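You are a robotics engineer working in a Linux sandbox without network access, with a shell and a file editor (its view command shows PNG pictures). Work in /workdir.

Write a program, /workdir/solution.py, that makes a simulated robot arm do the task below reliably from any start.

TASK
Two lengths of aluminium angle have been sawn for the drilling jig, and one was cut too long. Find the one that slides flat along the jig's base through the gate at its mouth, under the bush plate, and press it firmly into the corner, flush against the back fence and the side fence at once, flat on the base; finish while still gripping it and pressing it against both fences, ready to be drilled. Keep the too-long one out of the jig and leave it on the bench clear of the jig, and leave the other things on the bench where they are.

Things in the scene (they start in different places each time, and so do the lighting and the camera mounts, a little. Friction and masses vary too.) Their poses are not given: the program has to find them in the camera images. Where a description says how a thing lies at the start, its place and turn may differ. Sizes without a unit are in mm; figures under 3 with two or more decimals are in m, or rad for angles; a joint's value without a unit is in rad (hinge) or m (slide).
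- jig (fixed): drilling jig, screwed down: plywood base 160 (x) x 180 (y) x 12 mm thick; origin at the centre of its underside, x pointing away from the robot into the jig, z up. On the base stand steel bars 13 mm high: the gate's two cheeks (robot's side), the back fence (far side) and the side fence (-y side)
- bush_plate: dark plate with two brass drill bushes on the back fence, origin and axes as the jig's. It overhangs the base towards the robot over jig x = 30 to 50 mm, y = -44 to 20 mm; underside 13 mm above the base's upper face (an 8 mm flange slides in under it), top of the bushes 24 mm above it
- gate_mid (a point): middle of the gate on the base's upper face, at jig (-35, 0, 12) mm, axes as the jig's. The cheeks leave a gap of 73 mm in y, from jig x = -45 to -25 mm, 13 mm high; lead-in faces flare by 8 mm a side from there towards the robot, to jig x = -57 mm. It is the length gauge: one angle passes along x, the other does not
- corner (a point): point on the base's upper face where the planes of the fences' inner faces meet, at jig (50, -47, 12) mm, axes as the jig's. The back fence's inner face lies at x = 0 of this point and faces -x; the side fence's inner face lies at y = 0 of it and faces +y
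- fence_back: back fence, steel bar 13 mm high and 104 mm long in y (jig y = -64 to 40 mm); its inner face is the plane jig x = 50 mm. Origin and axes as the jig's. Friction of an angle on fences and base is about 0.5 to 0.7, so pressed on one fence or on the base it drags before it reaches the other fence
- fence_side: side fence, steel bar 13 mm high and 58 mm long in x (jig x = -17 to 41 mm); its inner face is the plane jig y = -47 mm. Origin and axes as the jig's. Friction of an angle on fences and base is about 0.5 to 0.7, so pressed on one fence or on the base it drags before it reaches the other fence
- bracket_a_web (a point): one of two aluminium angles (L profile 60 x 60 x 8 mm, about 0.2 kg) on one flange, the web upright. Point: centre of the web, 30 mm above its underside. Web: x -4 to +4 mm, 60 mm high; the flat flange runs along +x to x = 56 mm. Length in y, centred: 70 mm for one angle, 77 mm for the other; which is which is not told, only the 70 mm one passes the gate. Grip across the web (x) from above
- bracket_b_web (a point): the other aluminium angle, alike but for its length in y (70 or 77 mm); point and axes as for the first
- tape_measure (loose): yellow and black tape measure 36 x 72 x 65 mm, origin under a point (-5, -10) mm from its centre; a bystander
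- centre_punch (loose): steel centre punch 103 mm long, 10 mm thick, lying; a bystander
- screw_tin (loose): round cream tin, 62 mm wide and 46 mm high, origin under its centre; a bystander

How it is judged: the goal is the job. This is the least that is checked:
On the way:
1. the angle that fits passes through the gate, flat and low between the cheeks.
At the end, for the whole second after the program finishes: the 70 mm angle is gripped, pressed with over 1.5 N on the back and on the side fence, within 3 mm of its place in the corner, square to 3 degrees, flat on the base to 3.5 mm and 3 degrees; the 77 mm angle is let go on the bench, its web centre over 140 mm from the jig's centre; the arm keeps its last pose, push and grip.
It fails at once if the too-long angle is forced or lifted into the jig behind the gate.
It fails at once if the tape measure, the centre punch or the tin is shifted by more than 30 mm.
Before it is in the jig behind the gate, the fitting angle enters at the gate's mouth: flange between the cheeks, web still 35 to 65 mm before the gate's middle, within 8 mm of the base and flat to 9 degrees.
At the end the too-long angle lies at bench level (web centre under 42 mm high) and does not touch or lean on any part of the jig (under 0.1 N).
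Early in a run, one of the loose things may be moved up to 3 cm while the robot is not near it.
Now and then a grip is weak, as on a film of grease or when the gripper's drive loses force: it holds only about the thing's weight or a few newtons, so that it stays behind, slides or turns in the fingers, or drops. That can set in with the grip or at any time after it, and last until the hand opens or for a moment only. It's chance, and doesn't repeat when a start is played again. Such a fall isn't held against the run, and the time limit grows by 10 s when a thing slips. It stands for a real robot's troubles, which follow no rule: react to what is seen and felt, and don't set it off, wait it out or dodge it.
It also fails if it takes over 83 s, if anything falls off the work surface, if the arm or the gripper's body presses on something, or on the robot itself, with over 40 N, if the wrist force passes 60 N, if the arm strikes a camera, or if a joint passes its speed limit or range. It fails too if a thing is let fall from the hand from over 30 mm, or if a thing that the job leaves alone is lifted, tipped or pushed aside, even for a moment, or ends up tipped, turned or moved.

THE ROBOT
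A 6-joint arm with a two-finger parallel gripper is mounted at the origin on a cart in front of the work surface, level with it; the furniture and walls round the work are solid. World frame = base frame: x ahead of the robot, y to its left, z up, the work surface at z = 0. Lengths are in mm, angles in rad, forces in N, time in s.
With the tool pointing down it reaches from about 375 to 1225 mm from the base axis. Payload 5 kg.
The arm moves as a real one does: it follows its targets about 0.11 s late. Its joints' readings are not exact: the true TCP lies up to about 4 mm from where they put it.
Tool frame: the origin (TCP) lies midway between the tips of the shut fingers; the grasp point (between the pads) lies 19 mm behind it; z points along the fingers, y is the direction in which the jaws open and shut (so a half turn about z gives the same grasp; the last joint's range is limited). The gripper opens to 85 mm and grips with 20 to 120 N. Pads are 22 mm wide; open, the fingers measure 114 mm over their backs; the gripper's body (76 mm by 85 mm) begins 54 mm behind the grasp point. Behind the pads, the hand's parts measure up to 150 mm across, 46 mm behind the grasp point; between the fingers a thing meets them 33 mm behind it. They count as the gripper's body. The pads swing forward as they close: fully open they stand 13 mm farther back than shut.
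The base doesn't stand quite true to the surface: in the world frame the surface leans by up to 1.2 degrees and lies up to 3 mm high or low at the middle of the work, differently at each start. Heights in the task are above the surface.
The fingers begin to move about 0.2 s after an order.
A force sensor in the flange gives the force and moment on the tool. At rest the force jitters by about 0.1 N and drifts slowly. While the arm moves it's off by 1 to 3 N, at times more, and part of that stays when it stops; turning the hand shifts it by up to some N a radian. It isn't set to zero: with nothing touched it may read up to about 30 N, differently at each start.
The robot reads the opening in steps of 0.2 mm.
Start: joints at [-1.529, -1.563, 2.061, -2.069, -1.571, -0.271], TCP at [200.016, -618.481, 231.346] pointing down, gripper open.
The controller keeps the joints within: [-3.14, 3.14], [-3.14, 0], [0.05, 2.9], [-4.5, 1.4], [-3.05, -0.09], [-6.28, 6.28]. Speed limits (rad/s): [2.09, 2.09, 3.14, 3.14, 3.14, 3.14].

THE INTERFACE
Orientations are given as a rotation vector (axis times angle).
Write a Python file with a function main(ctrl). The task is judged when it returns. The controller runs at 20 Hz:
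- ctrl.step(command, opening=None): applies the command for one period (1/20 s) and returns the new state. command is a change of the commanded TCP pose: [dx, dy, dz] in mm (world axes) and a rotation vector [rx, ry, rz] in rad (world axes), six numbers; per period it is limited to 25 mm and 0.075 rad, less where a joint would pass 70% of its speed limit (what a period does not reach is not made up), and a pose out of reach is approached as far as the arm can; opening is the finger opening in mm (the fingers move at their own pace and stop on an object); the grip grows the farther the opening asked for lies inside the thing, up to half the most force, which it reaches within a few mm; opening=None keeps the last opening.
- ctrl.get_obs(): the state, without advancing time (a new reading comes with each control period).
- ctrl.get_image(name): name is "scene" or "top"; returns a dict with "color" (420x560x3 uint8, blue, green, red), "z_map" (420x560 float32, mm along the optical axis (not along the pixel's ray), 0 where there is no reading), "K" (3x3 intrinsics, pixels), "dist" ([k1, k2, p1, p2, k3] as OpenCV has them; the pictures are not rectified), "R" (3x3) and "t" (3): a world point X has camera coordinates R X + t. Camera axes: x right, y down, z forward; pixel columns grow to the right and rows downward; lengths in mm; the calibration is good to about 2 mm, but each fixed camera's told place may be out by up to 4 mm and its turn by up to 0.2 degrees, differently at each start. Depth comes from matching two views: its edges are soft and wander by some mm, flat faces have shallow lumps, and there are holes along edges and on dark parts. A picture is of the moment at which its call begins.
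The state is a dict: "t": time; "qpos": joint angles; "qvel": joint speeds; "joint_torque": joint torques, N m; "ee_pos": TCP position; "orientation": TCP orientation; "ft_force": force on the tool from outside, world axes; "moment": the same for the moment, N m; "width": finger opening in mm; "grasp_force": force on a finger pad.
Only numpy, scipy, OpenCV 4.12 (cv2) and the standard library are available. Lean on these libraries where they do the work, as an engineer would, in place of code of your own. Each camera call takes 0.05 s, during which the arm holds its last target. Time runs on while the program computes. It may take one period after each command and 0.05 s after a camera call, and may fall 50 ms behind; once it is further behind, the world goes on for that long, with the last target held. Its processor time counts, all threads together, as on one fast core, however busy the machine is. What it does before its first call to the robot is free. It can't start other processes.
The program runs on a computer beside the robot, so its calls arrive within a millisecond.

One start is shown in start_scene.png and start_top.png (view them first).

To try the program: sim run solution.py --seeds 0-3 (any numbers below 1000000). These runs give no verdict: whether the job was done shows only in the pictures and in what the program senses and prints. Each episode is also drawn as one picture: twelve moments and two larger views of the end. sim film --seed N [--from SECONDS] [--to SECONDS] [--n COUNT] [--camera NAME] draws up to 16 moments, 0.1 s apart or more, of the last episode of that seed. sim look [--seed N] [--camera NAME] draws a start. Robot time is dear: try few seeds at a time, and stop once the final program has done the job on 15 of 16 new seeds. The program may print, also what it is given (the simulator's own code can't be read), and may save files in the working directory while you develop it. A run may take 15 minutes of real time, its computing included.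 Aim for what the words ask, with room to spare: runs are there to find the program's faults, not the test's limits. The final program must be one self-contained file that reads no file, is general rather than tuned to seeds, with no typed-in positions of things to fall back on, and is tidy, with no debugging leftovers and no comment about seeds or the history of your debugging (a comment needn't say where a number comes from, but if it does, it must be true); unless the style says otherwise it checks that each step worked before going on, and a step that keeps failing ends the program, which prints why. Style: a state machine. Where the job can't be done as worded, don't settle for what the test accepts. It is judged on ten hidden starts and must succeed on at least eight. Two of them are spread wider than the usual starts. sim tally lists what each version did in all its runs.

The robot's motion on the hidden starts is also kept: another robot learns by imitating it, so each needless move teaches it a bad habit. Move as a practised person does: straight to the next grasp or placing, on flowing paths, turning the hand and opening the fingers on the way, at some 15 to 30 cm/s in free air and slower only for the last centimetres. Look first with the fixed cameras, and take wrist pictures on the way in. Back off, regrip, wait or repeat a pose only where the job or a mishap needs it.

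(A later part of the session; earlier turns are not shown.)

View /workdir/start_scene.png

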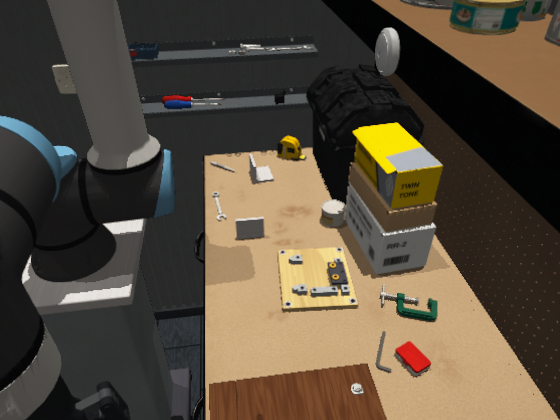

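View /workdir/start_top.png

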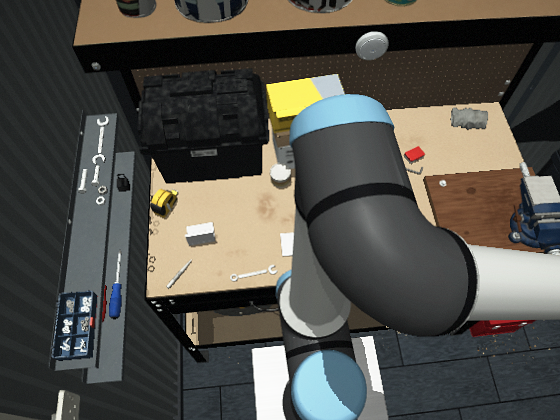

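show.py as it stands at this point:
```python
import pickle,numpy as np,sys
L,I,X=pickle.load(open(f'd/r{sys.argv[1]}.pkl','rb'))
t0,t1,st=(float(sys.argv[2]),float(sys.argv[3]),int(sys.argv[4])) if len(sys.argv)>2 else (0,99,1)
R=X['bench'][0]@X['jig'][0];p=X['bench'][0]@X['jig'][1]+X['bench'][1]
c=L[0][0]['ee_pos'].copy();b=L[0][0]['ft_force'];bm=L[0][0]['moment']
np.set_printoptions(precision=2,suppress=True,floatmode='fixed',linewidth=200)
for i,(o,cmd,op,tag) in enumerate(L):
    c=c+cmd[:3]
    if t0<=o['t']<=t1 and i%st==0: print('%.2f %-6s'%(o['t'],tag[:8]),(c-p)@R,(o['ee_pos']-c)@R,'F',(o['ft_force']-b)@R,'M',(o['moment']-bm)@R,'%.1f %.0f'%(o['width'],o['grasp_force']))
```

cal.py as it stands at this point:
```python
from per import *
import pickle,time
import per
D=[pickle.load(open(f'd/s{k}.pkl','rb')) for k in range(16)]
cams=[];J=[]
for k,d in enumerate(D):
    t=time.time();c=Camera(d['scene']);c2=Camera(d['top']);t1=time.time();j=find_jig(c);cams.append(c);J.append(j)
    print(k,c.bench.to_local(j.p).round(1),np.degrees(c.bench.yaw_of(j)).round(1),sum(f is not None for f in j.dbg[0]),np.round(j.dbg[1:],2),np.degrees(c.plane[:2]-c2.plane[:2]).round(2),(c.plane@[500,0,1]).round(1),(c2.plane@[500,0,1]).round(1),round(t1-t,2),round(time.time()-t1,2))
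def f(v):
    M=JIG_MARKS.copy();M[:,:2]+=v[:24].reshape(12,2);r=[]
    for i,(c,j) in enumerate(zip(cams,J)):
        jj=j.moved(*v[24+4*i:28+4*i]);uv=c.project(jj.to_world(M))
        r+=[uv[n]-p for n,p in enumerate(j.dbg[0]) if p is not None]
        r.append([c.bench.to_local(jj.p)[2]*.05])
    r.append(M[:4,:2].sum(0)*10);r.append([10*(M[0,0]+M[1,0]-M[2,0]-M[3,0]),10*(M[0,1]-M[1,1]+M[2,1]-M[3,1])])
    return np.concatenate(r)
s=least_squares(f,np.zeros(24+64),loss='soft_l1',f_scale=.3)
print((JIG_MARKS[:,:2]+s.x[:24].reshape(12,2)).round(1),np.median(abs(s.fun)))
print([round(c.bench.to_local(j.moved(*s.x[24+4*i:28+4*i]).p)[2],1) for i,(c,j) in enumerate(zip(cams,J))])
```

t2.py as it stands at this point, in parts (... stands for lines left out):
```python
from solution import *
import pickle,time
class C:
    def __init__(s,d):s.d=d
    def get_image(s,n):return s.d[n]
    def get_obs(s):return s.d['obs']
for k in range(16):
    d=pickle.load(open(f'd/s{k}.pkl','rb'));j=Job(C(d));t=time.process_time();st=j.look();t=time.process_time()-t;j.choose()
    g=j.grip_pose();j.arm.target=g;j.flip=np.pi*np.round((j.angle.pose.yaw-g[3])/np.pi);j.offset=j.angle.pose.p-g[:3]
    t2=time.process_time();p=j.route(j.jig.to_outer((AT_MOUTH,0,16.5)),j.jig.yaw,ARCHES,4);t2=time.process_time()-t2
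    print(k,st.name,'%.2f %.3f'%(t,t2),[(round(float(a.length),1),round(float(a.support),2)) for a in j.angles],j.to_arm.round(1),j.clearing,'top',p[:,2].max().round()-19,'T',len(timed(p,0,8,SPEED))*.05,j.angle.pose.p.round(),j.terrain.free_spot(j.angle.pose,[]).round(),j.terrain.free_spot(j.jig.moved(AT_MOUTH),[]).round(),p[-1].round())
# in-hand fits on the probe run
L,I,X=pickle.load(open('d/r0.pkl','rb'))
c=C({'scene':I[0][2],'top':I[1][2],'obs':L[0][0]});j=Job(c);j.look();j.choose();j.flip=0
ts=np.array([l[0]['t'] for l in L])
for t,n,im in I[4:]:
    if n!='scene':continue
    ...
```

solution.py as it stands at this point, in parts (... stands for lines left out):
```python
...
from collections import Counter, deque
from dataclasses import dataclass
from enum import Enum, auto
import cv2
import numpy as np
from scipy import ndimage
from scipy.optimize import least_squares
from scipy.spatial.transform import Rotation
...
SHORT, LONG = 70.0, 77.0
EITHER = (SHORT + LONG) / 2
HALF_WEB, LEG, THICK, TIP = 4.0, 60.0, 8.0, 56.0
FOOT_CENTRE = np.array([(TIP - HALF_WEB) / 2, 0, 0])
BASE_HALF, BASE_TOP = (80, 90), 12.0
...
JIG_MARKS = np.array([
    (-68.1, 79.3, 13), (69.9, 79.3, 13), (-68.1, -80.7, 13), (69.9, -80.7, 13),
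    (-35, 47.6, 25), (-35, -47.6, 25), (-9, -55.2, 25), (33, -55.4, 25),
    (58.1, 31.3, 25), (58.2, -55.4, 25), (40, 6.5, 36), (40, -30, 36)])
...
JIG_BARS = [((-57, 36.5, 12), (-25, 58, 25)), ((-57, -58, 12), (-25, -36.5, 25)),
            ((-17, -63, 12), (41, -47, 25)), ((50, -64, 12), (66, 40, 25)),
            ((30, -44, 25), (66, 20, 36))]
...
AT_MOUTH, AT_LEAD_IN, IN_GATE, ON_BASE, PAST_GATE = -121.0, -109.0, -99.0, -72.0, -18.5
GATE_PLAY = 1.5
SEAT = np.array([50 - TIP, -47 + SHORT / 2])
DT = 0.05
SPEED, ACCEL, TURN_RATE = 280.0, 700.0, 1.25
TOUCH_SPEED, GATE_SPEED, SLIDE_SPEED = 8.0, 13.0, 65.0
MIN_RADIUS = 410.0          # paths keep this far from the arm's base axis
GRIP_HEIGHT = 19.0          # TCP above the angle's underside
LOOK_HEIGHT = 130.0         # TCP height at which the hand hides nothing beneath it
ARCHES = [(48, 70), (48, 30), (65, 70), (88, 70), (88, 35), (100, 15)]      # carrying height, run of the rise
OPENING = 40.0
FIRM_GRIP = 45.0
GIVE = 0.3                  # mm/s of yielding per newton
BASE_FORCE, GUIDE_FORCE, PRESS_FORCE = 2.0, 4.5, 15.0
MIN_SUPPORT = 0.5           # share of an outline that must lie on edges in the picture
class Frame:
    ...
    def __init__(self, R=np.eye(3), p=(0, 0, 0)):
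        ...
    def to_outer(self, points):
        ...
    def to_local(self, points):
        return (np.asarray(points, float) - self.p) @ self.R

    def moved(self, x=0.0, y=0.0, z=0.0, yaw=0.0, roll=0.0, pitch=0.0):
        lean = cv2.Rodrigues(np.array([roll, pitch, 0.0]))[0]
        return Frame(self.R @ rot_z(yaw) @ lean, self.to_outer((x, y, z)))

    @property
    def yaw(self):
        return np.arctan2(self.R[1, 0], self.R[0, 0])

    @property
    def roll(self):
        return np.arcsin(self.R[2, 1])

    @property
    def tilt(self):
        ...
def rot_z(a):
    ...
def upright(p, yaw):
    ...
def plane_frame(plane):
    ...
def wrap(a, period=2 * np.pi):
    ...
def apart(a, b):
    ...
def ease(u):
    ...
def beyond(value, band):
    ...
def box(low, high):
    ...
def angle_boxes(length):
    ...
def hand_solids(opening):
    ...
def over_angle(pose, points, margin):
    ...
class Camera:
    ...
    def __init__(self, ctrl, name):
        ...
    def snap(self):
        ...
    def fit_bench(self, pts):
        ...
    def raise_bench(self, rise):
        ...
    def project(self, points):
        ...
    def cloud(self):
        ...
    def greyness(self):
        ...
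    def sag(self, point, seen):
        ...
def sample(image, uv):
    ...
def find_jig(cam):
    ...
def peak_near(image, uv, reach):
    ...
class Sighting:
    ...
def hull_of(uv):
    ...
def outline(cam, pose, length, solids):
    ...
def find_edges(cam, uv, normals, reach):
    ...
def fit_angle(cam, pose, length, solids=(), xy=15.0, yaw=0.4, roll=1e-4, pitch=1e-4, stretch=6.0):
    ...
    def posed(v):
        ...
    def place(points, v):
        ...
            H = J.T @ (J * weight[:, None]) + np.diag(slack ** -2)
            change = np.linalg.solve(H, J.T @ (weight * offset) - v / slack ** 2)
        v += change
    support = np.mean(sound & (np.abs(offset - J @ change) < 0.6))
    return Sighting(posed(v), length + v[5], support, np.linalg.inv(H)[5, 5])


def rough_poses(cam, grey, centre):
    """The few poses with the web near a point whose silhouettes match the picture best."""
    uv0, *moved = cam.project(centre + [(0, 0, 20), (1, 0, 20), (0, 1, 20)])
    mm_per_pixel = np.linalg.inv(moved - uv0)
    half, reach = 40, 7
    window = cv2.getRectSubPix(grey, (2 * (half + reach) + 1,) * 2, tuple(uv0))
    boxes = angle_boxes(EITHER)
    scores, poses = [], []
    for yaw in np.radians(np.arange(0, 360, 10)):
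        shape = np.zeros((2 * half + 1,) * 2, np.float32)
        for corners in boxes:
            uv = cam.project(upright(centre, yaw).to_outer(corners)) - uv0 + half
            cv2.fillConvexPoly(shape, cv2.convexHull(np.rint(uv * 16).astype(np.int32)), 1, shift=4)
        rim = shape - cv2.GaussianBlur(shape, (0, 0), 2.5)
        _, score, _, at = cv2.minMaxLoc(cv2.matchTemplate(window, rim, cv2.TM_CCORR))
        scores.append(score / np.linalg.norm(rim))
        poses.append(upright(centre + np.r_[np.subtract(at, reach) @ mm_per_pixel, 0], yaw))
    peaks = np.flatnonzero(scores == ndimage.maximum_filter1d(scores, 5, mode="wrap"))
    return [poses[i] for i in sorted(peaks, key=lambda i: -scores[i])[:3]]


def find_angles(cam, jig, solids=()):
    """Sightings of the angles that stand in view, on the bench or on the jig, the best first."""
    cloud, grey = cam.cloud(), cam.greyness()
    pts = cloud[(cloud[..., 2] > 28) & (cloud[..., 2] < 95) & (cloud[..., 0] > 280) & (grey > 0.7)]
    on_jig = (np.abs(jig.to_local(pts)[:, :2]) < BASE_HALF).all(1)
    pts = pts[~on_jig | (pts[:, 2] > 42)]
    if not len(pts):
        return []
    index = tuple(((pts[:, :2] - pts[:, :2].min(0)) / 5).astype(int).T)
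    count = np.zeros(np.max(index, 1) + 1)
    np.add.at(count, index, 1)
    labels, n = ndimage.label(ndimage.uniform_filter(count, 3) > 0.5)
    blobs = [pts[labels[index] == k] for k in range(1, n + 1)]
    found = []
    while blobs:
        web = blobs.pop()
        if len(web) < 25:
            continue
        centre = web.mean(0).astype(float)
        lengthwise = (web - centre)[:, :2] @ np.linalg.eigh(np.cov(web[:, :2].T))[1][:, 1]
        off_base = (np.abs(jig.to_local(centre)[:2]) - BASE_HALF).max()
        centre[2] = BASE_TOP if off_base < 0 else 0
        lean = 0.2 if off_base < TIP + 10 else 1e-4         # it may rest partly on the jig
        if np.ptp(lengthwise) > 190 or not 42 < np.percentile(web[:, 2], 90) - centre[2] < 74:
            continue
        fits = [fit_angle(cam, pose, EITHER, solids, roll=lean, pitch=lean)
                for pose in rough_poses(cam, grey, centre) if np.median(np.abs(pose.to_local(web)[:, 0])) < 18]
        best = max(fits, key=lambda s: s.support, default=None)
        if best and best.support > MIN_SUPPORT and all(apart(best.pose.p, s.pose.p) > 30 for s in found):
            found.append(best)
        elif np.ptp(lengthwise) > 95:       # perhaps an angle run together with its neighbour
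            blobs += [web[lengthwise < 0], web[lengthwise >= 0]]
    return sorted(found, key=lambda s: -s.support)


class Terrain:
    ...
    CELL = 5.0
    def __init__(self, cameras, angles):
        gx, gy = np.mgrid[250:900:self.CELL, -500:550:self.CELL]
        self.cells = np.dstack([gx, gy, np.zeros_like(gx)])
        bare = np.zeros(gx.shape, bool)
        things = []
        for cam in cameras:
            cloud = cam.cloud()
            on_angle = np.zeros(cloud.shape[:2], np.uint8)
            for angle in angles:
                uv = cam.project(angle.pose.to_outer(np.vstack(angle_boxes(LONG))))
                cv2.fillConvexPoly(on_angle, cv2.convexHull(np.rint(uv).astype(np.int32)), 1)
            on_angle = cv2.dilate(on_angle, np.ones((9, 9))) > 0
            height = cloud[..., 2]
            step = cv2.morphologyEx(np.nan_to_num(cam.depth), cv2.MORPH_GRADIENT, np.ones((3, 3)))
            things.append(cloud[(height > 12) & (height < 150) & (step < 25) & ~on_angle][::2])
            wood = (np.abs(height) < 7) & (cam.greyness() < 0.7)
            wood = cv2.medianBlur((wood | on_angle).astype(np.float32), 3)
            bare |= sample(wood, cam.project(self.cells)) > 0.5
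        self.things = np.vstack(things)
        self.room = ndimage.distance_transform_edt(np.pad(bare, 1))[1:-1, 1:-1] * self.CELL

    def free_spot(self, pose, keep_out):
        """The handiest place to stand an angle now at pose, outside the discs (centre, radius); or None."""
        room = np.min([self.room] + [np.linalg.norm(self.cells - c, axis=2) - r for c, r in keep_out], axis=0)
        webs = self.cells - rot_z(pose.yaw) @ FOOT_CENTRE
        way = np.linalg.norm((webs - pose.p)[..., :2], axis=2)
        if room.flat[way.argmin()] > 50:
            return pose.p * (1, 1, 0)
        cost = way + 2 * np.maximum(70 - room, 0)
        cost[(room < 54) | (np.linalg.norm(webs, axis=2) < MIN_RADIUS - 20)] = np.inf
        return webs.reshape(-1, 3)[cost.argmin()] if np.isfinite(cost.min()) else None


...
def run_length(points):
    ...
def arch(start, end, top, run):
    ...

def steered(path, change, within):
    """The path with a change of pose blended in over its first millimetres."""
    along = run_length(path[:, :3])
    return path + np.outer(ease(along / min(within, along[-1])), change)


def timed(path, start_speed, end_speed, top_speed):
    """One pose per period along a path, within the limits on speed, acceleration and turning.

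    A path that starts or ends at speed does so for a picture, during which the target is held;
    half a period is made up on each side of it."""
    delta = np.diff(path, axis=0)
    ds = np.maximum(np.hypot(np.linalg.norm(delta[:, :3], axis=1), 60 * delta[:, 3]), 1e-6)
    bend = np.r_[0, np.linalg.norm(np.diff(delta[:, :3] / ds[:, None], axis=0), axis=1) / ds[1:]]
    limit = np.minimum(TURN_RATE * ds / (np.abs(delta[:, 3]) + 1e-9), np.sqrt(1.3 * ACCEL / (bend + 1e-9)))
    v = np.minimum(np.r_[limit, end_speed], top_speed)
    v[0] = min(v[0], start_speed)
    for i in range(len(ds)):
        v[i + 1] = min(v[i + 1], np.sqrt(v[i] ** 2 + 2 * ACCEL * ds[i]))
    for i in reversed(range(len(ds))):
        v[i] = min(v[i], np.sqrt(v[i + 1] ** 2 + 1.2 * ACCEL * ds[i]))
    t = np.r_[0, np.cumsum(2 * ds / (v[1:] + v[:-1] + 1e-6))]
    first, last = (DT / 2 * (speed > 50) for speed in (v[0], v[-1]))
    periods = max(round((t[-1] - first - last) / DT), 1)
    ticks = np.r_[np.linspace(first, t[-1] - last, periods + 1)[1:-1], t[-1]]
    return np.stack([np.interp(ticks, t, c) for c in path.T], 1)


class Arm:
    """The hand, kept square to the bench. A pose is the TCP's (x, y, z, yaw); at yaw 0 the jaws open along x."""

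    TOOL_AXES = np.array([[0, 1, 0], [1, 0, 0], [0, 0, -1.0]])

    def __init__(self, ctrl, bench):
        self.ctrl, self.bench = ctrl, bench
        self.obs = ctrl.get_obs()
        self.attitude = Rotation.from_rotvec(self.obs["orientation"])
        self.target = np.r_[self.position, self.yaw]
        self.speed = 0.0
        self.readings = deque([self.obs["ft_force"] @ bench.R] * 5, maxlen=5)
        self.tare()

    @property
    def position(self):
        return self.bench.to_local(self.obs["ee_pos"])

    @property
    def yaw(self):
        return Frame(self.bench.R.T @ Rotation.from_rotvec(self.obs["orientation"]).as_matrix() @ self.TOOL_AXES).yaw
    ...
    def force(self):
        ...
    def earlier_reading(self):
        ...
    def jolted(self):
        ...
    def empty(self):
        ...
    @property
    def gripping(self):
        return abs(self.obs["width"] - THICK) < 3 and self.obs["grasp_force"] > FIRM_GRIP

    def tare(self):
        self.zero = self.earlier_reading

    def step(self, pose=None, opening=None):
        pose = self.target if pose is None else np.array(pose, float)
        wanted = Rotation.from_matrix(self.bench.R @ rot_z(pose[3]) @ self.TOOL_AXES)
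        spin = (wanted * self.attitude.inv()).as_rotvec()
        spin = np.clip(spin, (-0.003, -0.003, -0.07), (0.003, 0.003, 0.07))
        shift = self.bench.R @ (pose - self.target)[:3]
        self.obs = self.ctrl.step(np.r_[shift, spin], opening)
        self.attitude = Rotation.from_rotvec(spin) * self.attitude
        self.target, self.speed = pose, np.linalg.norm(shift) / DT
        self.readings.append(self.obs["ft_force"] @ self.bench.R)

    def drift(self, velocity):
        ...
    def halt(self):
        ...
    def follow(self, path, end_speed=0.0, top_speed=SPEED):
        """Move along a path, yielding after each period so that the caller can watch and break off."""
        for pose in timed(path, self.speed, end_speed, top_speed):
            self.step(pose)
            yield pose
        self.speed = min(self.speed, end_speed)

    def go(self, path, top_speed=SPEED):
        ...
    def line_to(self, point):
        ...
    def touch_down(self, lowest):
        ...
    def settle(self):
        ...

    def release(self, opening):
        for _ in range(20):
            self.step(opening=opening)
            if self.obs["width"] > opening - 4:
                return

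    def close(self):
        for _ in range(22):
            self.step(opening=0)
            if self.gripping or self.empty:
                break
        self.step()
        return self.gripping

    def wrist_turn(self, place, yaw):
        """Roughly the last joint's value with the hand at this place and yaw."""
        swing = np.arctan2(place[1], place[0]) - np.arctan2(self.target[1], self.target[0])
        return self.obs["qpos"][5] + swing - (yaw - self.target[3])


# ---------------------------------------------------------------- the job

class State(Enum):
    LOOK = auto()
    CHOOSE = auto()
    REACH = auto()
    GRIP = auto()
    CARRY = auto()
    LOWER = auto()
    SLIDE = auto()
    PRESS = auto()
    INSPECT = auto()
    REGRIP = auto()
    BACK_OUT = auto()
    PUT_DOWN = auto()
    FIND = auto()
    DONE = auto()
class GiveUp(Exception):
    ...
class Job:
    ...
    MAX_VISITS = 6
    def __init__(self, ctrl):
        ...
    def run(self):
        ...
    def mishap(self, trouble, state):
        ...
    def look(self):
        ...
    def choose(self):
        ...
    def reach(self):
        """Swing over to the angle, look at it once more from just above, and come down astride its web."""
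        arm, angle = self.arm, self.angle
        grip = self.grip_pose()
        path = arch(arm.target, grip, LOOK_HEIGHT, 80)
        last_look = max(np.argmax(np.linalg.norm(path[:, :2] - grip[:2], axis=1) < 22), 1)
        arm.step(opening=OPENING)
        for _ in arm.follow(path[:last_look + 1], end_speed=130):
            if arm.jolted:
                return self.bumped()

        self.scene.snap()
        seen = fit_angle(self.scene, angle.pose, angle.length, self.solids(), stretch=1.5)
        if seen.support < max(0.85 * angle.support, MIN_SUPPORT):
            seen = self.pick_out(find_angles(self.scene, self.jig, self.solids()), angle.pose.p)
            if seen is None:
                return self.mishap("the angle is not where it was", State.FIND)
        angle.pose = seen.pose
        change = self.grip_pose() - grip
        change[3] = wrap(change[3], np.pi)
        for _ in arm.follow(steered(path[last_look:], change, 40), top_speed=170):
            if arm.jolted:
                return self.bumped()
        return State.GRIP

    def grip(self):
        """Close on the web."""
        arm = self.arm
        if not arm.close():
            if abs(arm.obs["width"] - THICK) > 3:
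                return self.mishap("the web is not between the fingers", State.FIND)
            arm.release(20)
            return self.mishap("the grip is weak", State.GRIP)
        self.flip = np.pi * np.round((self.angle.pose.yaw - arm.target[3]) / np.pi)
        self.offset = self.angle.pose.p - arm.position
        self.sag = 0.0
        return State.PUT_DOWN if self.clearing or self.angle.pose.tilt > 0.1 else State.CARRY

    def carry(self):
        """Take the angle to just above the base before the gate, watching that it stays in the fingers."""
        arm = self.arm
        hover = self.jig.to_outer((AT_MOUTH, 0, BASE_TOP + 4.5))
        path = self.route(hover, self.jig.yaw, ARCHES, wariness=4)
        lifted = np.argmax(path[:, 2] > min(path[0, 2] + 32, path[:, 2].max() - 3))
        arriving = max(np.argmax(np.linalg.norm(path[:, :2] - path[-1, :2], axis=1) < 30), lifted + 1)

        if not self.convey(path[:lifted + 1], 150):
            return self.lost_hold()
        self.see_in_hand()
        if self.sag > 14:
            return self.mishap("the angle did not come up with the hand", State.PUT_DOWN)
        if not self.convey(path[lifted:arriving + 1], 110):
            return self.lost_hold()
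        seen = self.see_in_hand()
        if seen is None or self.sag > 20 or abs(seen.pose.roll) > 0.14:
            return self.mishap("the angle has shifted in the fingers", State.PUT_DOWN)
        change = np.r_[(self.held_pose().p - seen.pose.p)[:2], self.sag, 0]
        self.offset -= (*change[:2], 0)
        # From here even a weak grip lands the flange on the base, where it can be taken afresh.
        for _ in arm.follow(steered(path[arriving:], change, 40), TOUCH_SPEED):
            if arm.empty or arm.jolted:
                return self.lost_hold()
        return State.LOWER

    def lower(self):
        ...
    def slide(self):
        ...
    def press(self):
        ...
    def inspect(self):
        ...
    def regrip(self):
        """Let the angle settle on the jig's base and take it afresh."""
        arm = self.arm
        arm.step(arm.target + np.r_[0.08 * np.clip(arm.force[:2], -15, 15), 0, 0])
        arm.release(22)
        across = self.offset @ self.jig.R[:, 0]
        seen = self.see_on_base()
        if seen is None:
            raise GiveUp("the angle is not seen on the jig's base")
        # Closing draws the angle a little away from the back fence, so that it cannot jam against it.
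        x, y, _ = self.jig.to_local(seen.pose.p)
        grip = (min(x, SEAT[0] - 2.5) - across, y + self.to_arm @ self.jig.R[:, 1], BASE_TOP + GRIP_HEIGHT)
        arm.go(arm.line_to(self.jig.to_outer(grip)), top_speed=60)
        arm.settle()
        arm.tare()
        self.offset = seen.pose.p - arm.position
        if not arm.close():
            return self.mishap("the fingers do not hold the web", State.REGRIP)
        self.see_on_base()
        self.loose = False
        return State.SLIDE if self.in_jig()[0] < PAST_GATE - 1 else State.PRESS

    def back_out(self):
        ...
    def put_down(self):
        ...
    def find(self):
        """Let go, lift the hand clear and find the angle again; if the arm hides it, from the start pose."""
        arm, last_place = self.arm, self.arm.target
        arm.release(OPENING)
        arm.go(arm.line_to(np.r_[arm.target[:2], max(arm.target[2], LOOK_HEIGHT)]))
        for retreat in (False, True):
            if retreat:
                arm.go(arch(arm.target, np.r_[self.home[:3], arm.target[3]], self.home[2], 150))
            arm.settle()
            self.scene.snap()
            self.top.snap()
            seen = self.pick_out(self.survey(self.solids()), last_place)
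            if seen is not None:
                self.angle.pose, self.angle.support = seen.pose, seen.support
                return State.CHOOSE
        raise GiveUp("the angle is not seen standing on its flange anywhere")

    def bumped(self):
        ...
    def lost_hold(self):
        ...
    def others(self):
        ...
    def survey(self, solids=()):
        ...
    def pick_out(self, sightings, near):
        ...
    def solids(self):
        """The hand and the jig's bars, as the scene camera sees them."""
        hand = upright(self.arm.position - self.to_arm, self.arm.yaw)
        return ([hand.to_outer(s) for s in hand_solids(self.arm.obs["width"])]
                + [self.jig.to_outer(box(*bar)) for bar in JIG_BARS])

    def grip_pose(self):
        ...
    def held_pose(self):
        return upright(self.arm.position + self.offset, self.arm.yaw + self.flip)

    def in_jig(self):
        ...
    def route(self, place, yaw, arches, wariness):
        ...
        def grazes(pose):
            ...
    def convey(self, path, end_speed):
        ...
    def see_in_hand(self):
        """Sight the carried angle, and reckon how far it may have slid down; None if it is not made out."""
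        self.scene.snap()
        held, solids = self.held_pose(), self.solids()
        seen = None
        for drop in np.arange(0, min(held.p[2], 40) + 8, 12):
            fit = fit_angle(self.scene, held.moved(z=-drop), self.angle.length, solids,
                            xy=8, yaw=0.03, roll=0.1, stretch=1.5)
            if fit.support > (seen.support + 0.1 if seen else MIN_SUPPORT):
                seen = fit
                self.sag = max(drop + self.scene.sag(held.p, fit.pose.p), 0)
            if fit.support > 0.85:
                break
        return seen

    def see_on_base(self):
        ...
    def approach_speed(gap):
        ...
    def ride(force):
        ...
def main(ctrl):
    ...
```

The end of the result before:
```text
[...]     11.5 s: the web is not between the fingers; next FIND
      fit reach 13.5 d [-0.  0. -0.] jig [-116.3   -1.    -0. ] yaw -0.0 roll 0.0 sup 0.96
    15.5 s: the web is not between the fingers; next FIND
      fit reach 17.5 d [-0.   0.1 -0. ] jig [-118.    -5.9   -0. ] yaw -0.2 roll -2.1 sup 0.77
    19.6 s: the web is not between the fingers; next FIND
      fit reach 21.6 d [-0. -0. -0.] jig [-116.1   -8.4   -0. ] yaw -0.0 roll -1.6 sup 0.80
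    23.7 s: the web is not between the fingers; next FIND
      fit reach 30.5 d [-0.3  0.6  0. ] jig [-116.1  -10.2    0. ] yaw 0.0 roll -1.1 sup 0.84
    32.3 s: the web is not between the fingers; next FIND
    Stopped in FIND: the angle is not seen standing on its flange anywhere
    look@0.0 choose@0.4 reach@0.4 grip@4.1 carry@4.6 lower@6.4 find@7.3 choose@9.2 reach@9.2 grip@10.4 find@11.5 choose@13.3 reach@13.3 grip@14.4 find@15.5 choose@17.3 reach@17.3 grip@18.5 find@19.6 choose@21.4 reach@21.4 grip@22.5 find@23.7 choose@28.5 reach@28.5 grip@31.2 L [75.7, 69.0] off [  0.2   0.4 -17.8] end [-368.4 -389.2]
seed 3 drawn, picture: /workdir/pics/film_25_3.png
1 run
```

```bash
cd /workdir; python3 show.py 3 10.3 11.6 2; sim film --seed 7 --from 4.2 --to 5 --n 4; sim film --seed 3 --from 9 --to 11.4 --n 4;  python3 - <<'E'
import pickle,numpy as np,cv2
from solution import *
class C:
    def __init__(s,d):s.d=d
    def get_image(s,n):return s.d[n]
im=np.zeros((900,1500,3),np.uint8)
for k in range(0,16,2):
    d=pickle.load(open(f'd/s{k}.pkl','rb'))
    for n,col in (('scene',(0,255,0)),('top',(0,0,255))):
        c=Camera(C(d),n);P=c.cloud().reshape(-1,3);P=P[(P[:,0]>380)&(P[:,0]<600)&(P[:,1]>300)&(P[:,1]<600)&(P[:,2]>0)&(P[:,2]<600)]
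        im[np.clip(899-(P[:,2]*1.5).astype(int),0,899),((P[:,1]-300)*1.5).astype(int)+(0 if n=='scene' else 500)]=col
        if k==0: im[np.clip(899-(P[:,2]*1.5).astype(int),0,899),((P[:,1]-300)*1.5).astype(int)+1000]=col
for z in range(0,600,50):cv2.line(im,(0,899-int(z*1.5)),(1500,899-int(z*1.5)),(90,90,90));cv2.putText(im,str(z),(0,899-int(z*1.5)),0,.5,(255,255,255))
for o in (0,500,1000):
  for y in range(300,600,50):cv2.line(im,(o+int((y-300)*1.5),0),(o+int((y-300)*1.5),900),(90,90,90));cv2.putText(im,str(y),(o+int((y-300)*1.5),15),0,.5,(255,255,255))
cv2.imwrite('z.png',im)
L,I,X=pickle.load(open('d/r7.pkl','rb'))
for l in L[-10:]:print(l[0]['t'],l[0]['ee_pos'].round(1),l[0]['ft_force'].round(1),l[0]['moment'].round(2),l[0]['qpos'].round(2))
E
ls -t pics | head -3
```

View /workdir/z.png

View /workdir/pics/film_24_7.png

```text
10.37 reach  [-127.25   -1.52   19.64] [-0.11  0.14  3.04] F [-1.22  0.16 -1.29] M [-0.02  0.05 -0.00] 40.0 0
10.47 grip   [-127.25   -1.52   19.64] [-0.08  0.11  0.53] F [-1.04  0.00 -0.60] M [-0.02  0.06 -0.01] 40.0 0
10.57 grip   [-127.25   -1.52   19.64] [-0.02  0.06  0.02] F [-0.56  0.17 -0.17] M [-0.02  0.04 -0.01] 40.0 0
10.67 grip   [-127.25   -1.52   19.64] [ 0.02  0.03 -0.01] F [-0.45 -0.16 -0.19] M [-0.03  0.07 -0.01] 26.6 0
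10.77 grip   [-127.25   -1.52   19.64] [ 0.71 -0.96  0.76] F [-12.01   0.05  39.78] M [1.44 1.55 0.16] 15.1 51
10.87 grip   [-127.25   -1.52   19.64] [ 1.25 -1.50  1.36] F [-10.30   1.68  39.05] M [1.51 1.10 0.21] 14.4 53
10.97 grip   [-127.25   -1.52   19.64] [ 1.26 -1.50  1.40] F [-10.13   1.88  39.05] M [1.51 1.05 0.21] 14.4 53
11.07 grip   [-127.25   -1.52   19.64] [ 1.27 -1.49  1.41] F [-10.05   1.78  38.94] M [1.51 1.04 0.22] 14.4 53
11.17 grip   [-127.25   -1.52   19.64] [ 1.27 -1.50  1.41] F [-9.97  1.84 39.04] M [1.51 1.04 0.22] 14.4 53
11.27 grip   [-127.25   -1.52   19.64] [ 1.27 -1.50  1.41] F [-10.14   1.74  38.97] M [1.52 1.03 0.22] 14.4 53
11.37 grip   [-127.25   -1.52   19.64] [ 1.27 -1.50  1.41] F [-10.08   1.94  39.15] M [1.51 1.03 0.21] 14.4 53
11.47 grip   [-127.25   -1.52   19.64] [ 1.27 -1.50  1.41] F [-10.12   1.94  38.95] M [1.51 1.03 0.22] 14.4 53
11.57 find   [-127.25   -1.52   19.64] [ 1.27 -1.49  1.41] F [-10.24   1.83  38.97] M [1.52 1.03 0.21] 14.4 53
picture: /workdir/pics/part_0_7.png
picture: /workdir/pics/part_1_3.png
4.3667 [413.5 326.6 131.8] [  4.3 -13.7   2.1] [-0.32 -0.06  0.1 ] [ 0.33 -1.67  2.38 -2.29 -1.56  2.91]
4.4167 [413.7 335.3 129.6] [  3.9 -15.2   2.8] [-0.33 -0.05  0.1 ] [ 0.34 -1.66  2.37 -2.3  -1.56  2.94]
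4.4667 [413.8 343.3 126.2] [  3.9 -13.9   1.6] [-0.36 -0.05  0.09] [ 0.36 -1.64  2.37 -2.31 -1.56  2.96]
4.6667 [413.8 358.8 114.1] [  1.9 -15.5   2.5] [-0.52  0.08  0.1 ] [ 0.38 -1.61  2.36 -2.34 -1.56  3.  ]
4.7167 [415.2 361.5 111.6] [  2.3 -14.9   3.5] [-0.49  0.08  0.11] [ 0.39 -1.6   2.36 -2.35 -1.56  3.01]
4.7667 [418.1 365.3 107.1] [  1.3 -13.3   1.7] [-0.41  0.06  0.09] [ 0.39 -1.58  2.36 -2.36 -1.56  3.01]
4.8167 [422.1 369.5 102. ] [  1.9 -13.7   2.1] [-0.37 -0.    0.1 ] [ 0.4  -1.56  2.35 -2.37 -1.56  3.02]
4.8667 [426.6 373.4  96.7] [  2.4 -14.    0.8] [-0.34 -0.07  0.09] [ 0.4  -1.55  2.34 -2.39 -1.56  3.02]
4.9167 [430.9 376.9  91.4] [  3.  -14.7   1.6] [-0.33 -0.14  0.1 ] [ 0.4  -1.53  2.34 -2.4  -1.56  3.03]
4.9667 [434.3 379.8  86.1] [  2.6 -16.4   4.8] [-0.81  0.05  0.21] [ 0.41 -1.51  2.34 -2.41 -1.56  3.03]
part_1_3.png
part_0_7.png
film_25_3.png
```

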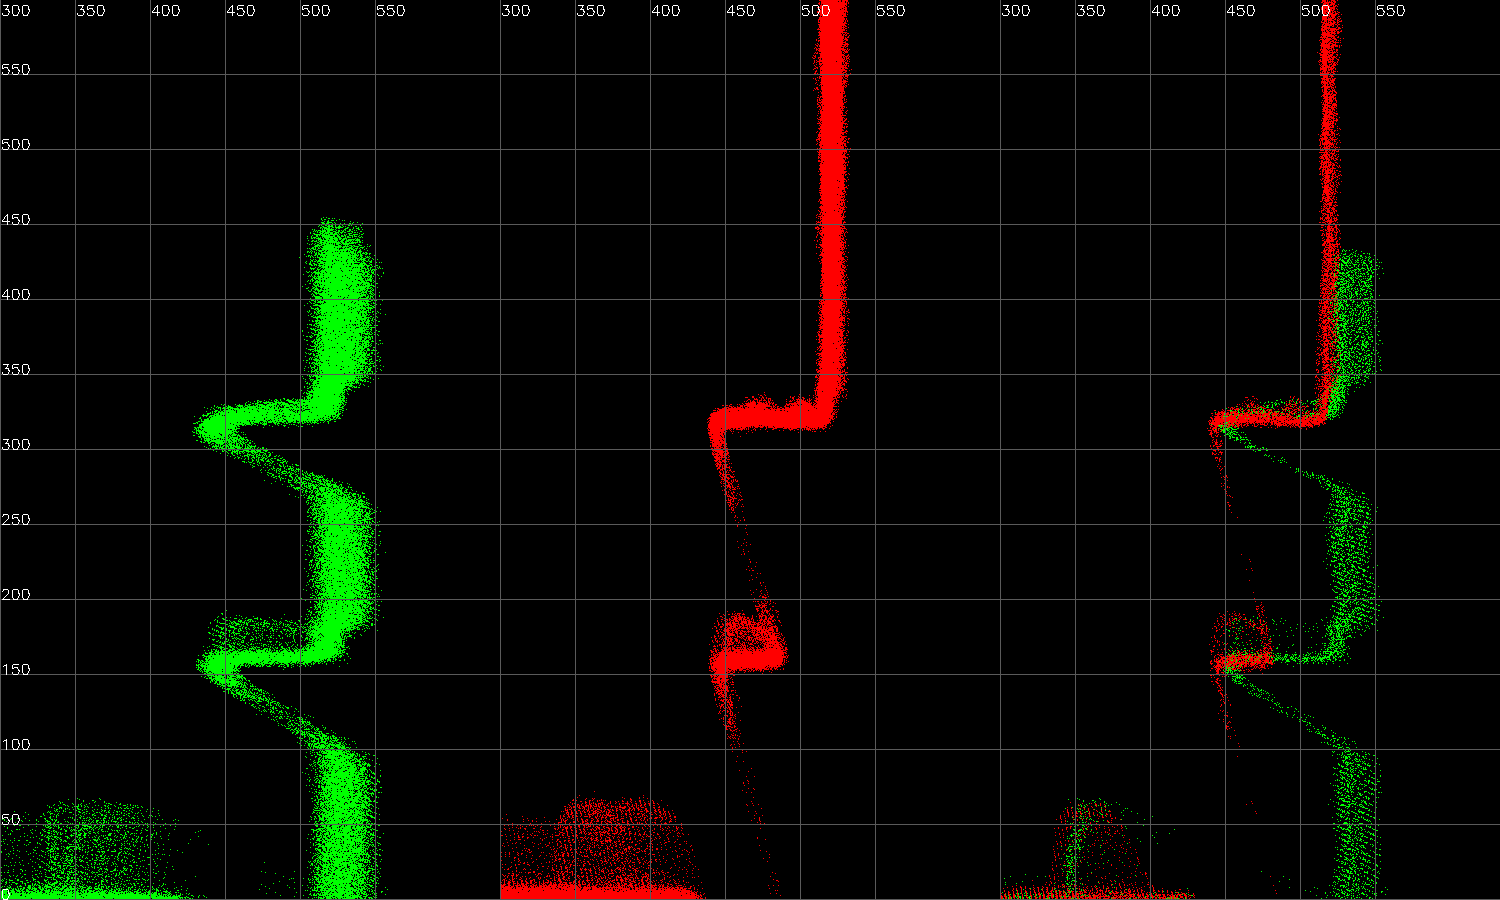

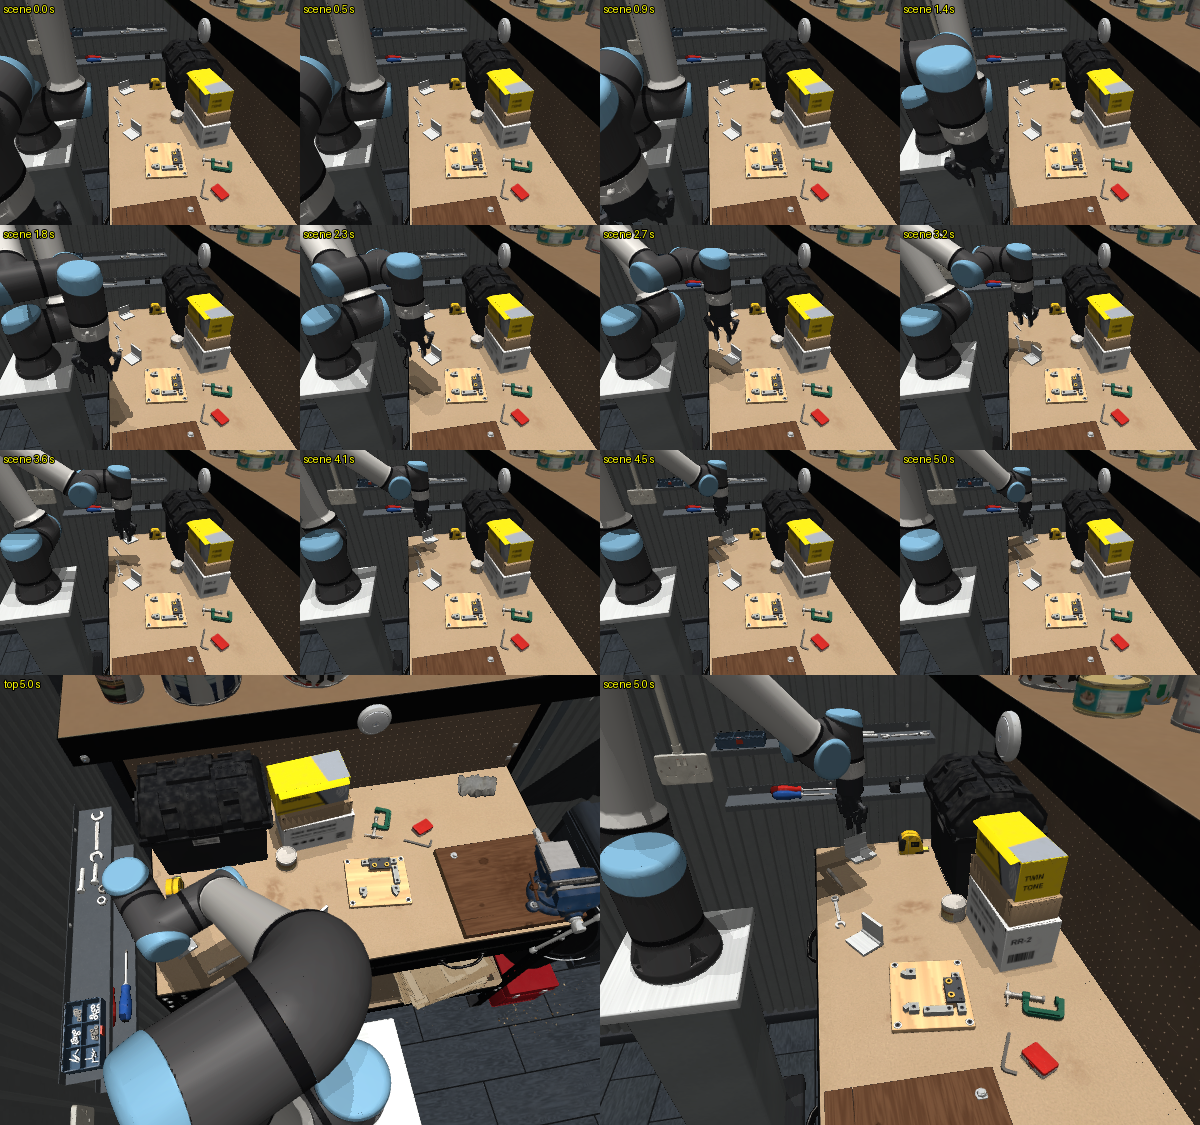

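```bash
cd /workdir; cp d/r3.pkl d/tilt3.pkl; python3 - <<'E'
s=open('solution.py').read()
def rep(a,b,n=1):
    global s
    assert s.count(a)==n,(s.count(a),a)
    s=s.replace(a,b)
rep('''        lean = 0.2 if off_base < TIP + 10 else 1e-4         # it may rest partly on the jig
''','''        propped = off_base < TIP + 10       # it may rest partly on the jig
''')
a=s.index('        fits = [fit_angle(cam, pose, EITHER');b=s.index('        best = max(fits')
s=s[:a]+'''        slack = 0.2 if propped else 1e-4
        fits = [fit_angle(cam, pose, EITHER, solids, roll=slack, pitch=slack)
                for pitch in ((0, -0.25) if propped else (0,))
                for pose in rough_poses(cam, grey, centre, pitch)
                if np.median(np.abs(pose.to_local(web)[:, 0])) < 18]
'''+s[b:]
rep('def rough_poses(cam, grey, centre):','def rough_poses(cam, grey, centre, pitch):')
rep('''        for corners in boxes:
            uv = cam.project(upright(centre, yaw).to_outer(corners)) - uv0 + half
''','''        pose = Frame(p=centre).moved(yaw=yaw, pitch=pitch)
        for corners in boxes:
            uv = cam.project(pose.to_outer(corners)) - uv0 + half
''')
rep('poses.append(upright(centre + np.r_[np.subtract(at, reach) @ mm_per_pixel, 0], yaw))','poses.append(Frame(pose.R, centre + np.r_[np.subtract(at, reach) @ mm_per_pixel, 0]))')
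# terrain overhangs
rep('''(height > 12) & (height < 150) & (step < 25) & ~on_angle][::2])''','''(height > 12) & (height < 350) & (step < 25) & ~on_angle][::2])''')
rep('''        self.things = np.vstack(things)
''','''        things = np.vstack(things)
        self.things, self.tall = things[things[:, 2] < 120], things[things[:, 2] >= 120]
''')
rep('''    def free_spot(''','''    def lean_needed(self, grip):
        """The turn that leans the hand clear of a tall thing or ledge beside a grip, even if the grip moves 30 mm."""
        towards = self.tall[:, :2] - grip[:2]
        towards = towards[np.argsort(np.hypot(*towards.T))[:30]].mean(0)
        distance, bearing = np.hypot(*towards), np.arctan2(towards[1], towards[0])
        hand = max(48, np.abs([np.cos(bearing - grip[3]), np.sin(bearing - grip[3])]) @ (66, 12))
        return np.clip((hand + 32 - distance) / 65, 0, 0.35) * np.array([np.sin(bearing), -np.cos(bearing), 0])

    def free_spot(''')
# timing with lean
rep('def timed(path, start_speed, end_speed, top_speed):','def timed(path, leans, start_speed, end_speed, top_speed):')
rep('''    ds = np.maximum(np.hypot(np.linalg.norm(delta[:, :3], axis=1), 60 * delta[:, 3]), 1e-6)
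''','''    turn = np.hypot(delta[:, 3], 1.6 * np.diff(run_length(leans))) + 1e-9
    ds = np.hypot(np.linalg.norm(delta[:, :3], axis=1), 60 * turn)
''')
rep('TURN_RATE * ds / (np.abs(delta[:, 3]) + 1e-9)','TURN_RATE * ds / turn')
rep('timed(path, self.speed,','timed(path, self.lean_at(path), self.speed,')
rep('''    """The hand, kept square to the bench. A pose is the TCP's (x, y, z, yaw); at yaw 0 the jaws open along x."""
''','''    """The hand. A pose is the TCP's (x, y, z, yaw); at yaw 0 the jaws open along x.

    It is kept square to the bench, except above a tight spot, where it leans clear."""
''')
rep('''        self.target = np.r_[self.position, self.yaw]
''','''        self.target = np.r_[self.position, self.hand.yaw]
        self.tight_spot, self.lean = np.zeros(2), np.zeros(3)
''')
rep('''    def yaw(self):
        return Frame(self.bench.R.T @ Rotation.from_rotvec(self.obs["orientation"]).as_matrix() @ self.TOOL_AXES).yaw
''','''    def hand(self):
        tool = Rotation.from_rotvec(self.obs["orientation"]).as_matrix()
        return Frame(self.bench.R.T @ tool @ self.TOOL_AXES, self.position)
''')
rep('''    def step(self, pose=None, opening=None):''','''    def lean_at(self, poses):
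        near = ease((220 - np.linalg.norm(poses[..., :2] - self.tight_spot, axis=-1)) / 170)
        return np.multiply.outer(near * ease((poses[..., 2] - GRIP_HEIGHT - 7) / 36), self.lean)

    def step(self, pose=None, opening=None):''')
rep('''        wanted = Rotation.from_matrix(self.bench.R @ rot_z(pose[3]) @ self.TOOL_AXES)
        spin = (wanted * self.attitude.inv()).as_rotvec()
        spin = np.clip(spin, (-0.003, -0.003, -0.07), (0.003, 0.003, 0.07))
''','''        lean = Rotation.from_rotvec(self.lean_at(pose)).as_matrix()
        wanted = Rotation.from_matrix(self.bench.R @ lean @ rot_z(pose[3]) @ self.TOOL_AXES)
        spin = (wanted * self.attitude.inv()).as_rotvec()
        spin /= max(np.linalg.norm(spin / (0.045, 0.045, 0.07)), 1)
''')
rep('''        path = arch(arm.target, grip, LOOK_HEIGHT, 80)
''','''        if not arm.lean_at(arm.target).any():
            arm.tight_spot, arm.lean = grip[:2], self.terrain.lean_needed(grip)
        path = arch(arm.target, grip, LOOK_HEIGHT, 80)
''')
rep('''        hand = upright(self.arm.position - self.to_arm, self.arm.yaw)
        return ([hand.to_outer(s) for''','''        hand = self.arm.hand
        return ([hand.to_outer(s) - self.to_arm for''')
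rep('''        return upright(self.arm.position + self.offset, self.arm.yaw + self.flip)''','''        hand = self.arm.hand
        return Frame(hand.R @ rot_z(self.flip), hand.to_outer(self.offset @ rot_z(hand.yaw)))''')
rep('held.moved(z=-drop)','Frame(held.R, held.p - (0, 0, drop))')
rep('abs(seen.pose.roll) > 0.14','abs(seen.pose.roll - self.held_pose().roll) > 0.14')
# closing
a=s.index('    def close(self):');b=s.index('    def wrist_turn')
s=s[:a]+'''    def close(self):
        """Close on a web, yielding if that wedges the angle; True if it is then held firmly."""
        self.tare()
        for _ in range(50):
            self.step(self.target + np.r_[2 * GIVE * beyond(self.force, 6), 0] * DT, opening=0)
            if self.obs["width"] < THICK + 1:
                break
        for _ in range(4):
            self.step()
            if self.gripping:
                return True
        return False

'''+s[b:]
rep('''        arm.settle()
        arm.tare()
''','''        arm.settle()
''')
rep('''        arm = self.arm
        if not arm.close():
''','''        arm, height = self.arm, self.arm.target[2]
        if not arm.close():
''')
rep('''        return State.PUT_DOWN if self.clearing or self.angle.pose.tilt > 0.1 else State.CARRY''','''        if self.angle.pose.tilt > 0.1 or arm.target[2] > height + 2:
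            return self.mishap("the angle did not lie flat", State.PUT_DOWN)
        return State.PUT_DOWN if self.clearing else State.CARRY''')
open('solution.py','w').write(s)
s=open('t2.py').read().replace("timed(p,0,","timed(p,j.arm.lean_at(p),0,").replace("j.clearing,","j.clearing,j.terrain.lean_needed(g).round(2),").replace("j.arm.yaw","j.arm.hand.yaw")
open('t2.py','w').write(s)
E
OMP_NUM_THREADS=1 python3 t2.py | cut -c1-130
cat > t3.py <<'E'
from solution import *
import pickle,time
class C:
    def __init__(s,d):s.d=d
    def get_image(s,n):return s.d[n]
    def get_obs(s):return s.d['obs']
L,I,X=pickle.load(open('d/tilt3.pkl','rb'))
c=C({'scene':I[0][2],'top':I[1][2],'obs':L[0][0]});j=Job(c);j.look();j.choose()
ts=np.array([l[0]['t'] for l in L]);T=[]
for t,n,im in I[6:]:
    c.d[n]=im;j.arm.obs=L[np.argmin(abs(ts-t))][0];cam=getattr(j,n);cam.snap()
    t0=time.time();F=find_angles(cam,j.jig,j.solids())
    print(round(t,1),n,round(time.time()-t0,2),[(j.jig.to_local(s.pose.p).round().tolist(),round(float(s.pose.tilt),2),round(float(s.support),2)) for s in F])
    if n=='scene':T.append(cv2.resize(im['color'][220:320,220:320],None,fx=3,fy=3,interpolation=2))
cv2.imwrite('z.png',np.vstack([np.hstack(T[:6]),np.hstack(T[-6:])]))
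E
OMP_NUM_THREADS=1 python3 t3.py
```

View /workdir/z.png

```text
0 CHOOSE 0.55 0.002 [(76.6, 1.0), (68.7, 0.92)] [ 0.8 -2.   0. ] False [ 0. -0.  0.] top 48.0 T 1.4500000000000002 [477. -16.   0.
1 CHOOSE 0.49 0.003 [(68.3, 0.96), (75.8, 0.91)] [-3.2  0.   0. ] False [-0.  0.  0.] top 48.0 T 1.4000000000000001 [467. -40.   0
2 CHOOSE 0.45 0.004 [(71.4, 0.98), (76.6, 0.73)] [ 3.2 -1.7  0. ] False [ 0. -0.  0.] top 48.0 T 2.85 [512.  91.   0.] [512.  91. 
3 CHOOSE 0.56 0.003 [(75.7, 1.0), (69.0, 1.0)] [-0.5 -1.3  0. ] False [ 0. -0.  0.] top 48.0 T 1.6500000000000001 [505.  34.   0.]
4 CHOOSE 0.55 0.003 [(68.7, 1.0), (75.7, 0.97)] [ 0.3 -2.   0. ] False [-0. -0.  0.] top 48.0 T 2.35 [435. 159.   0.] [435. 159.  
5 CHOOSE 0.49 0.004 [(68.6, 0.98), (76.4, 0.97)] [ 0.  -2.5  0. ] False [ 0. -0.  0.] top 88.0 T 2.2 [493. 170.   0.] [493. 170.  
6 CHOOSE 0.47 0.006 [(76.0, 1.0), (69.2, 0.99)] [ 0.1 -1.3  0. ] False [ 0. -0.  0.] top 88.0 T 2.7 [514. 198.   0.] [514. 198.   
7 CHOOSE 0.41 0.002 [(68.5, 0.98), (76.4, 0.63)] [ 1.5 -1.7  0. ] False [0. 0. 0.] top 48.0 T 2.5 [445. -16.   0.] [445. -16.   0.
8 CHOOSE 0.50 0.009 [(76.1, 0.97), (69.1, 0.76)] [-1.1 -2.2  0. ] False [0.26 0.01 0.  ] top 88.0 T 3.1 [486. 363.   0.] [486. 363
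9 CHOOSE 0.48 0.005 [(76.4, 0.99), (69.5, 0.94)] [ 4.4 -2.5  0. ] False [0. 0. 0.] top 88.0 T 2.75 [407. 289.   0.] [407. 289.   0
10 CHOOSE 0.51 0.002 [(76.7, 1.0), (69.4, 0.99)] [ 1.2 -1.1  0. ] False [ 0. -0.  0.] top 48.0 T 1.6500000000000001 [482.  99.   0
11 CHOOSE 0.44 0.006 [(70.2, 0.94), (77.2, 0.94)] [0.  0.1 0. ] False [ 0.01 -0.08  0.  ] top 88.0 T 3.3000000000000003 [548. 203.
12 CHOOSE 0.48 0.003 [(69.5, 1.0), (75.7, 0.94)] [-1.5 -1.9  0. ] False [-0. -0.  0.] top 48.0 T 2.15 [538. 146.   0.] [538. 146. 
13 CHOOSE 0.38 0.003 [(76.6, 1.0), (70.0, 1.0)] [ 1.9 -1.6  0. ] False [-0. -0.  0.] top 48.0 T 1.9000000000000001 [455. 132.   0.
14 CHOOSE 0.42 0.006 [(69.2, 1.0), (76.2, 0.98)] [-0.9  0.3  0. ] False [-0. -0.  0.] top 88.0 T 2.75 [519. 273.   0.] [519. 273. 
15 CHOOSE 0.41 0.006 [(75.5, 0.98), (68.9, 0.98)] [0.4 0.7 0. ] False [ 0. -0.  0.] top 88.0 T 2.8000000000000003 [448. 261.   0.]
7.275 [-122.5   -2.6   23.7] [-120.3    0.2   42.7] [-0.3  0.4] 0.9868421052631579 4.889954230538776 0.011606216430664062
9.475 [-122.    -2.8   12. ] [-119.7   -0.2   31.2] [0.1 0.7] 1.0 4.889954230538776 0.011661291122436523
16.325 [-18.9  -1.2  12. ] [-16.2   1.1  32. ] [0.1 0.2] 1.0 4.889954230538776 0.010577917098999023
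22.875 [ -6.  -12.4  12. ] [-3.5 -9.7 31.8] [0.  0.3] 1.0 4.889954230538776 0.010581016540527344
8.8 scene 0.19 [([-5.0, 388.0, 0.0], 0.0, 1.0), ([-118.0, 0.0, 0.0], 0.27, 0.97)]
8.9 top 0.22 [([-7.0, 387.0, 0.0], 0.0, 1.0), ([-118.0, -5.0, 0.0], 0.21, 0.61)]
9.3 scene 0.18 [([-5.0, 388.0, 0.0], 0.0, 1.0), ([-118.0, 0.0, 0.0], 0.27, 0.97)]
13.0 scene 0.16 [([-5.0, 388.0, 0.0], 0.0, 1.0), ([-116.0, -1.0, 0.0], 0.32, 0.96)]
13.1 top 0.21 [([-7.0, 387.0, 0.0], 0.0, 1.0), ([-117.0, -6.0, -0.0], 0.34, 0.77)]
13.4 scene 0.14 [([-5.0, 388.0, 0.0], 0.0, 1.0), ([-116.0, -1.0, 0.0], 0.32, 0.96)]
17.0 scene 0.18 [([-5.0, 388.0, 0.0], 0.0, 1.0), ([-118.0, -6.0, 0.0], 0.2, 0.77)]
17.1 top 0.22 [([-7.0, 387.0, 0.0], 0.0, 1.0), ([-115.0, -8.0, -0.0], 0.34, 0.77)]
17.4 scene 0.15 [([-5.0, 388.0, 0.0], 0.0, 1.0), ([-113.0, -3.0, 0.0], 0.35, 0.98)]
21.1 scene 0.17 [([-5.0, 388.0, 0.0], 0.0, 1.0), ([-116.0, -8.0, 0.0], 0.28, 0.81)]
21.2 top 0.25 [([-7.0, 387.0, 0.0], 0.0, 1.0), ([-118.0, -12.0, -0.0], 0.3, 0.57)]
21.5 scene 0.17 [([-5.0, 388.0, 0.0], 0.0, 1.0), ([-116.0, -8.0, 0.0], 0.28, 0.81)]
25.2 scene 0.19 [([-5.0, 388.0, 0.0], 0.0, 1.0), ([-116.0, -10.0, 0.0], 0.35, 0.87)]
25.2 top 0.24 [([-7.0, 387.0, 0.0], 0.0, 1.0)]
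28.2 scene 0.15 [([-6.0, 389.0, 0.0], 0.0, 1.0), ([-116.0, -11.0, 0.0], 0.34, 0.8)]
28.2 top 0.22 [([-7.0, 387.0, 0.0], 0.0, 1.0)]
30.5 scene 0.14 [([-5.0, 389.0, 0.0], 0.0, 1.0), ([-116.0, -10.0, 0.0], 0.36, 0.82)]
33.8 scene 0.17 [([-5.0, 388.0, 0.0], 0.0, 1.0), ([-116.0, -12.0, 0.0], 0.39, 0.98)]
33.9 top 0.18 [([-7.0, 387.0, 0.0], 0.0, 1.0)]
36.7 scene 0.18 [([-6.0, 389.0, 0.0], 0.0, 1.0), ([-116.0, -13.0, 0.0], 0.39, 0.92)]
36.8 top 0.32 [([-7.0, 387.0, 0.0], 0.0, 1.0)]
```

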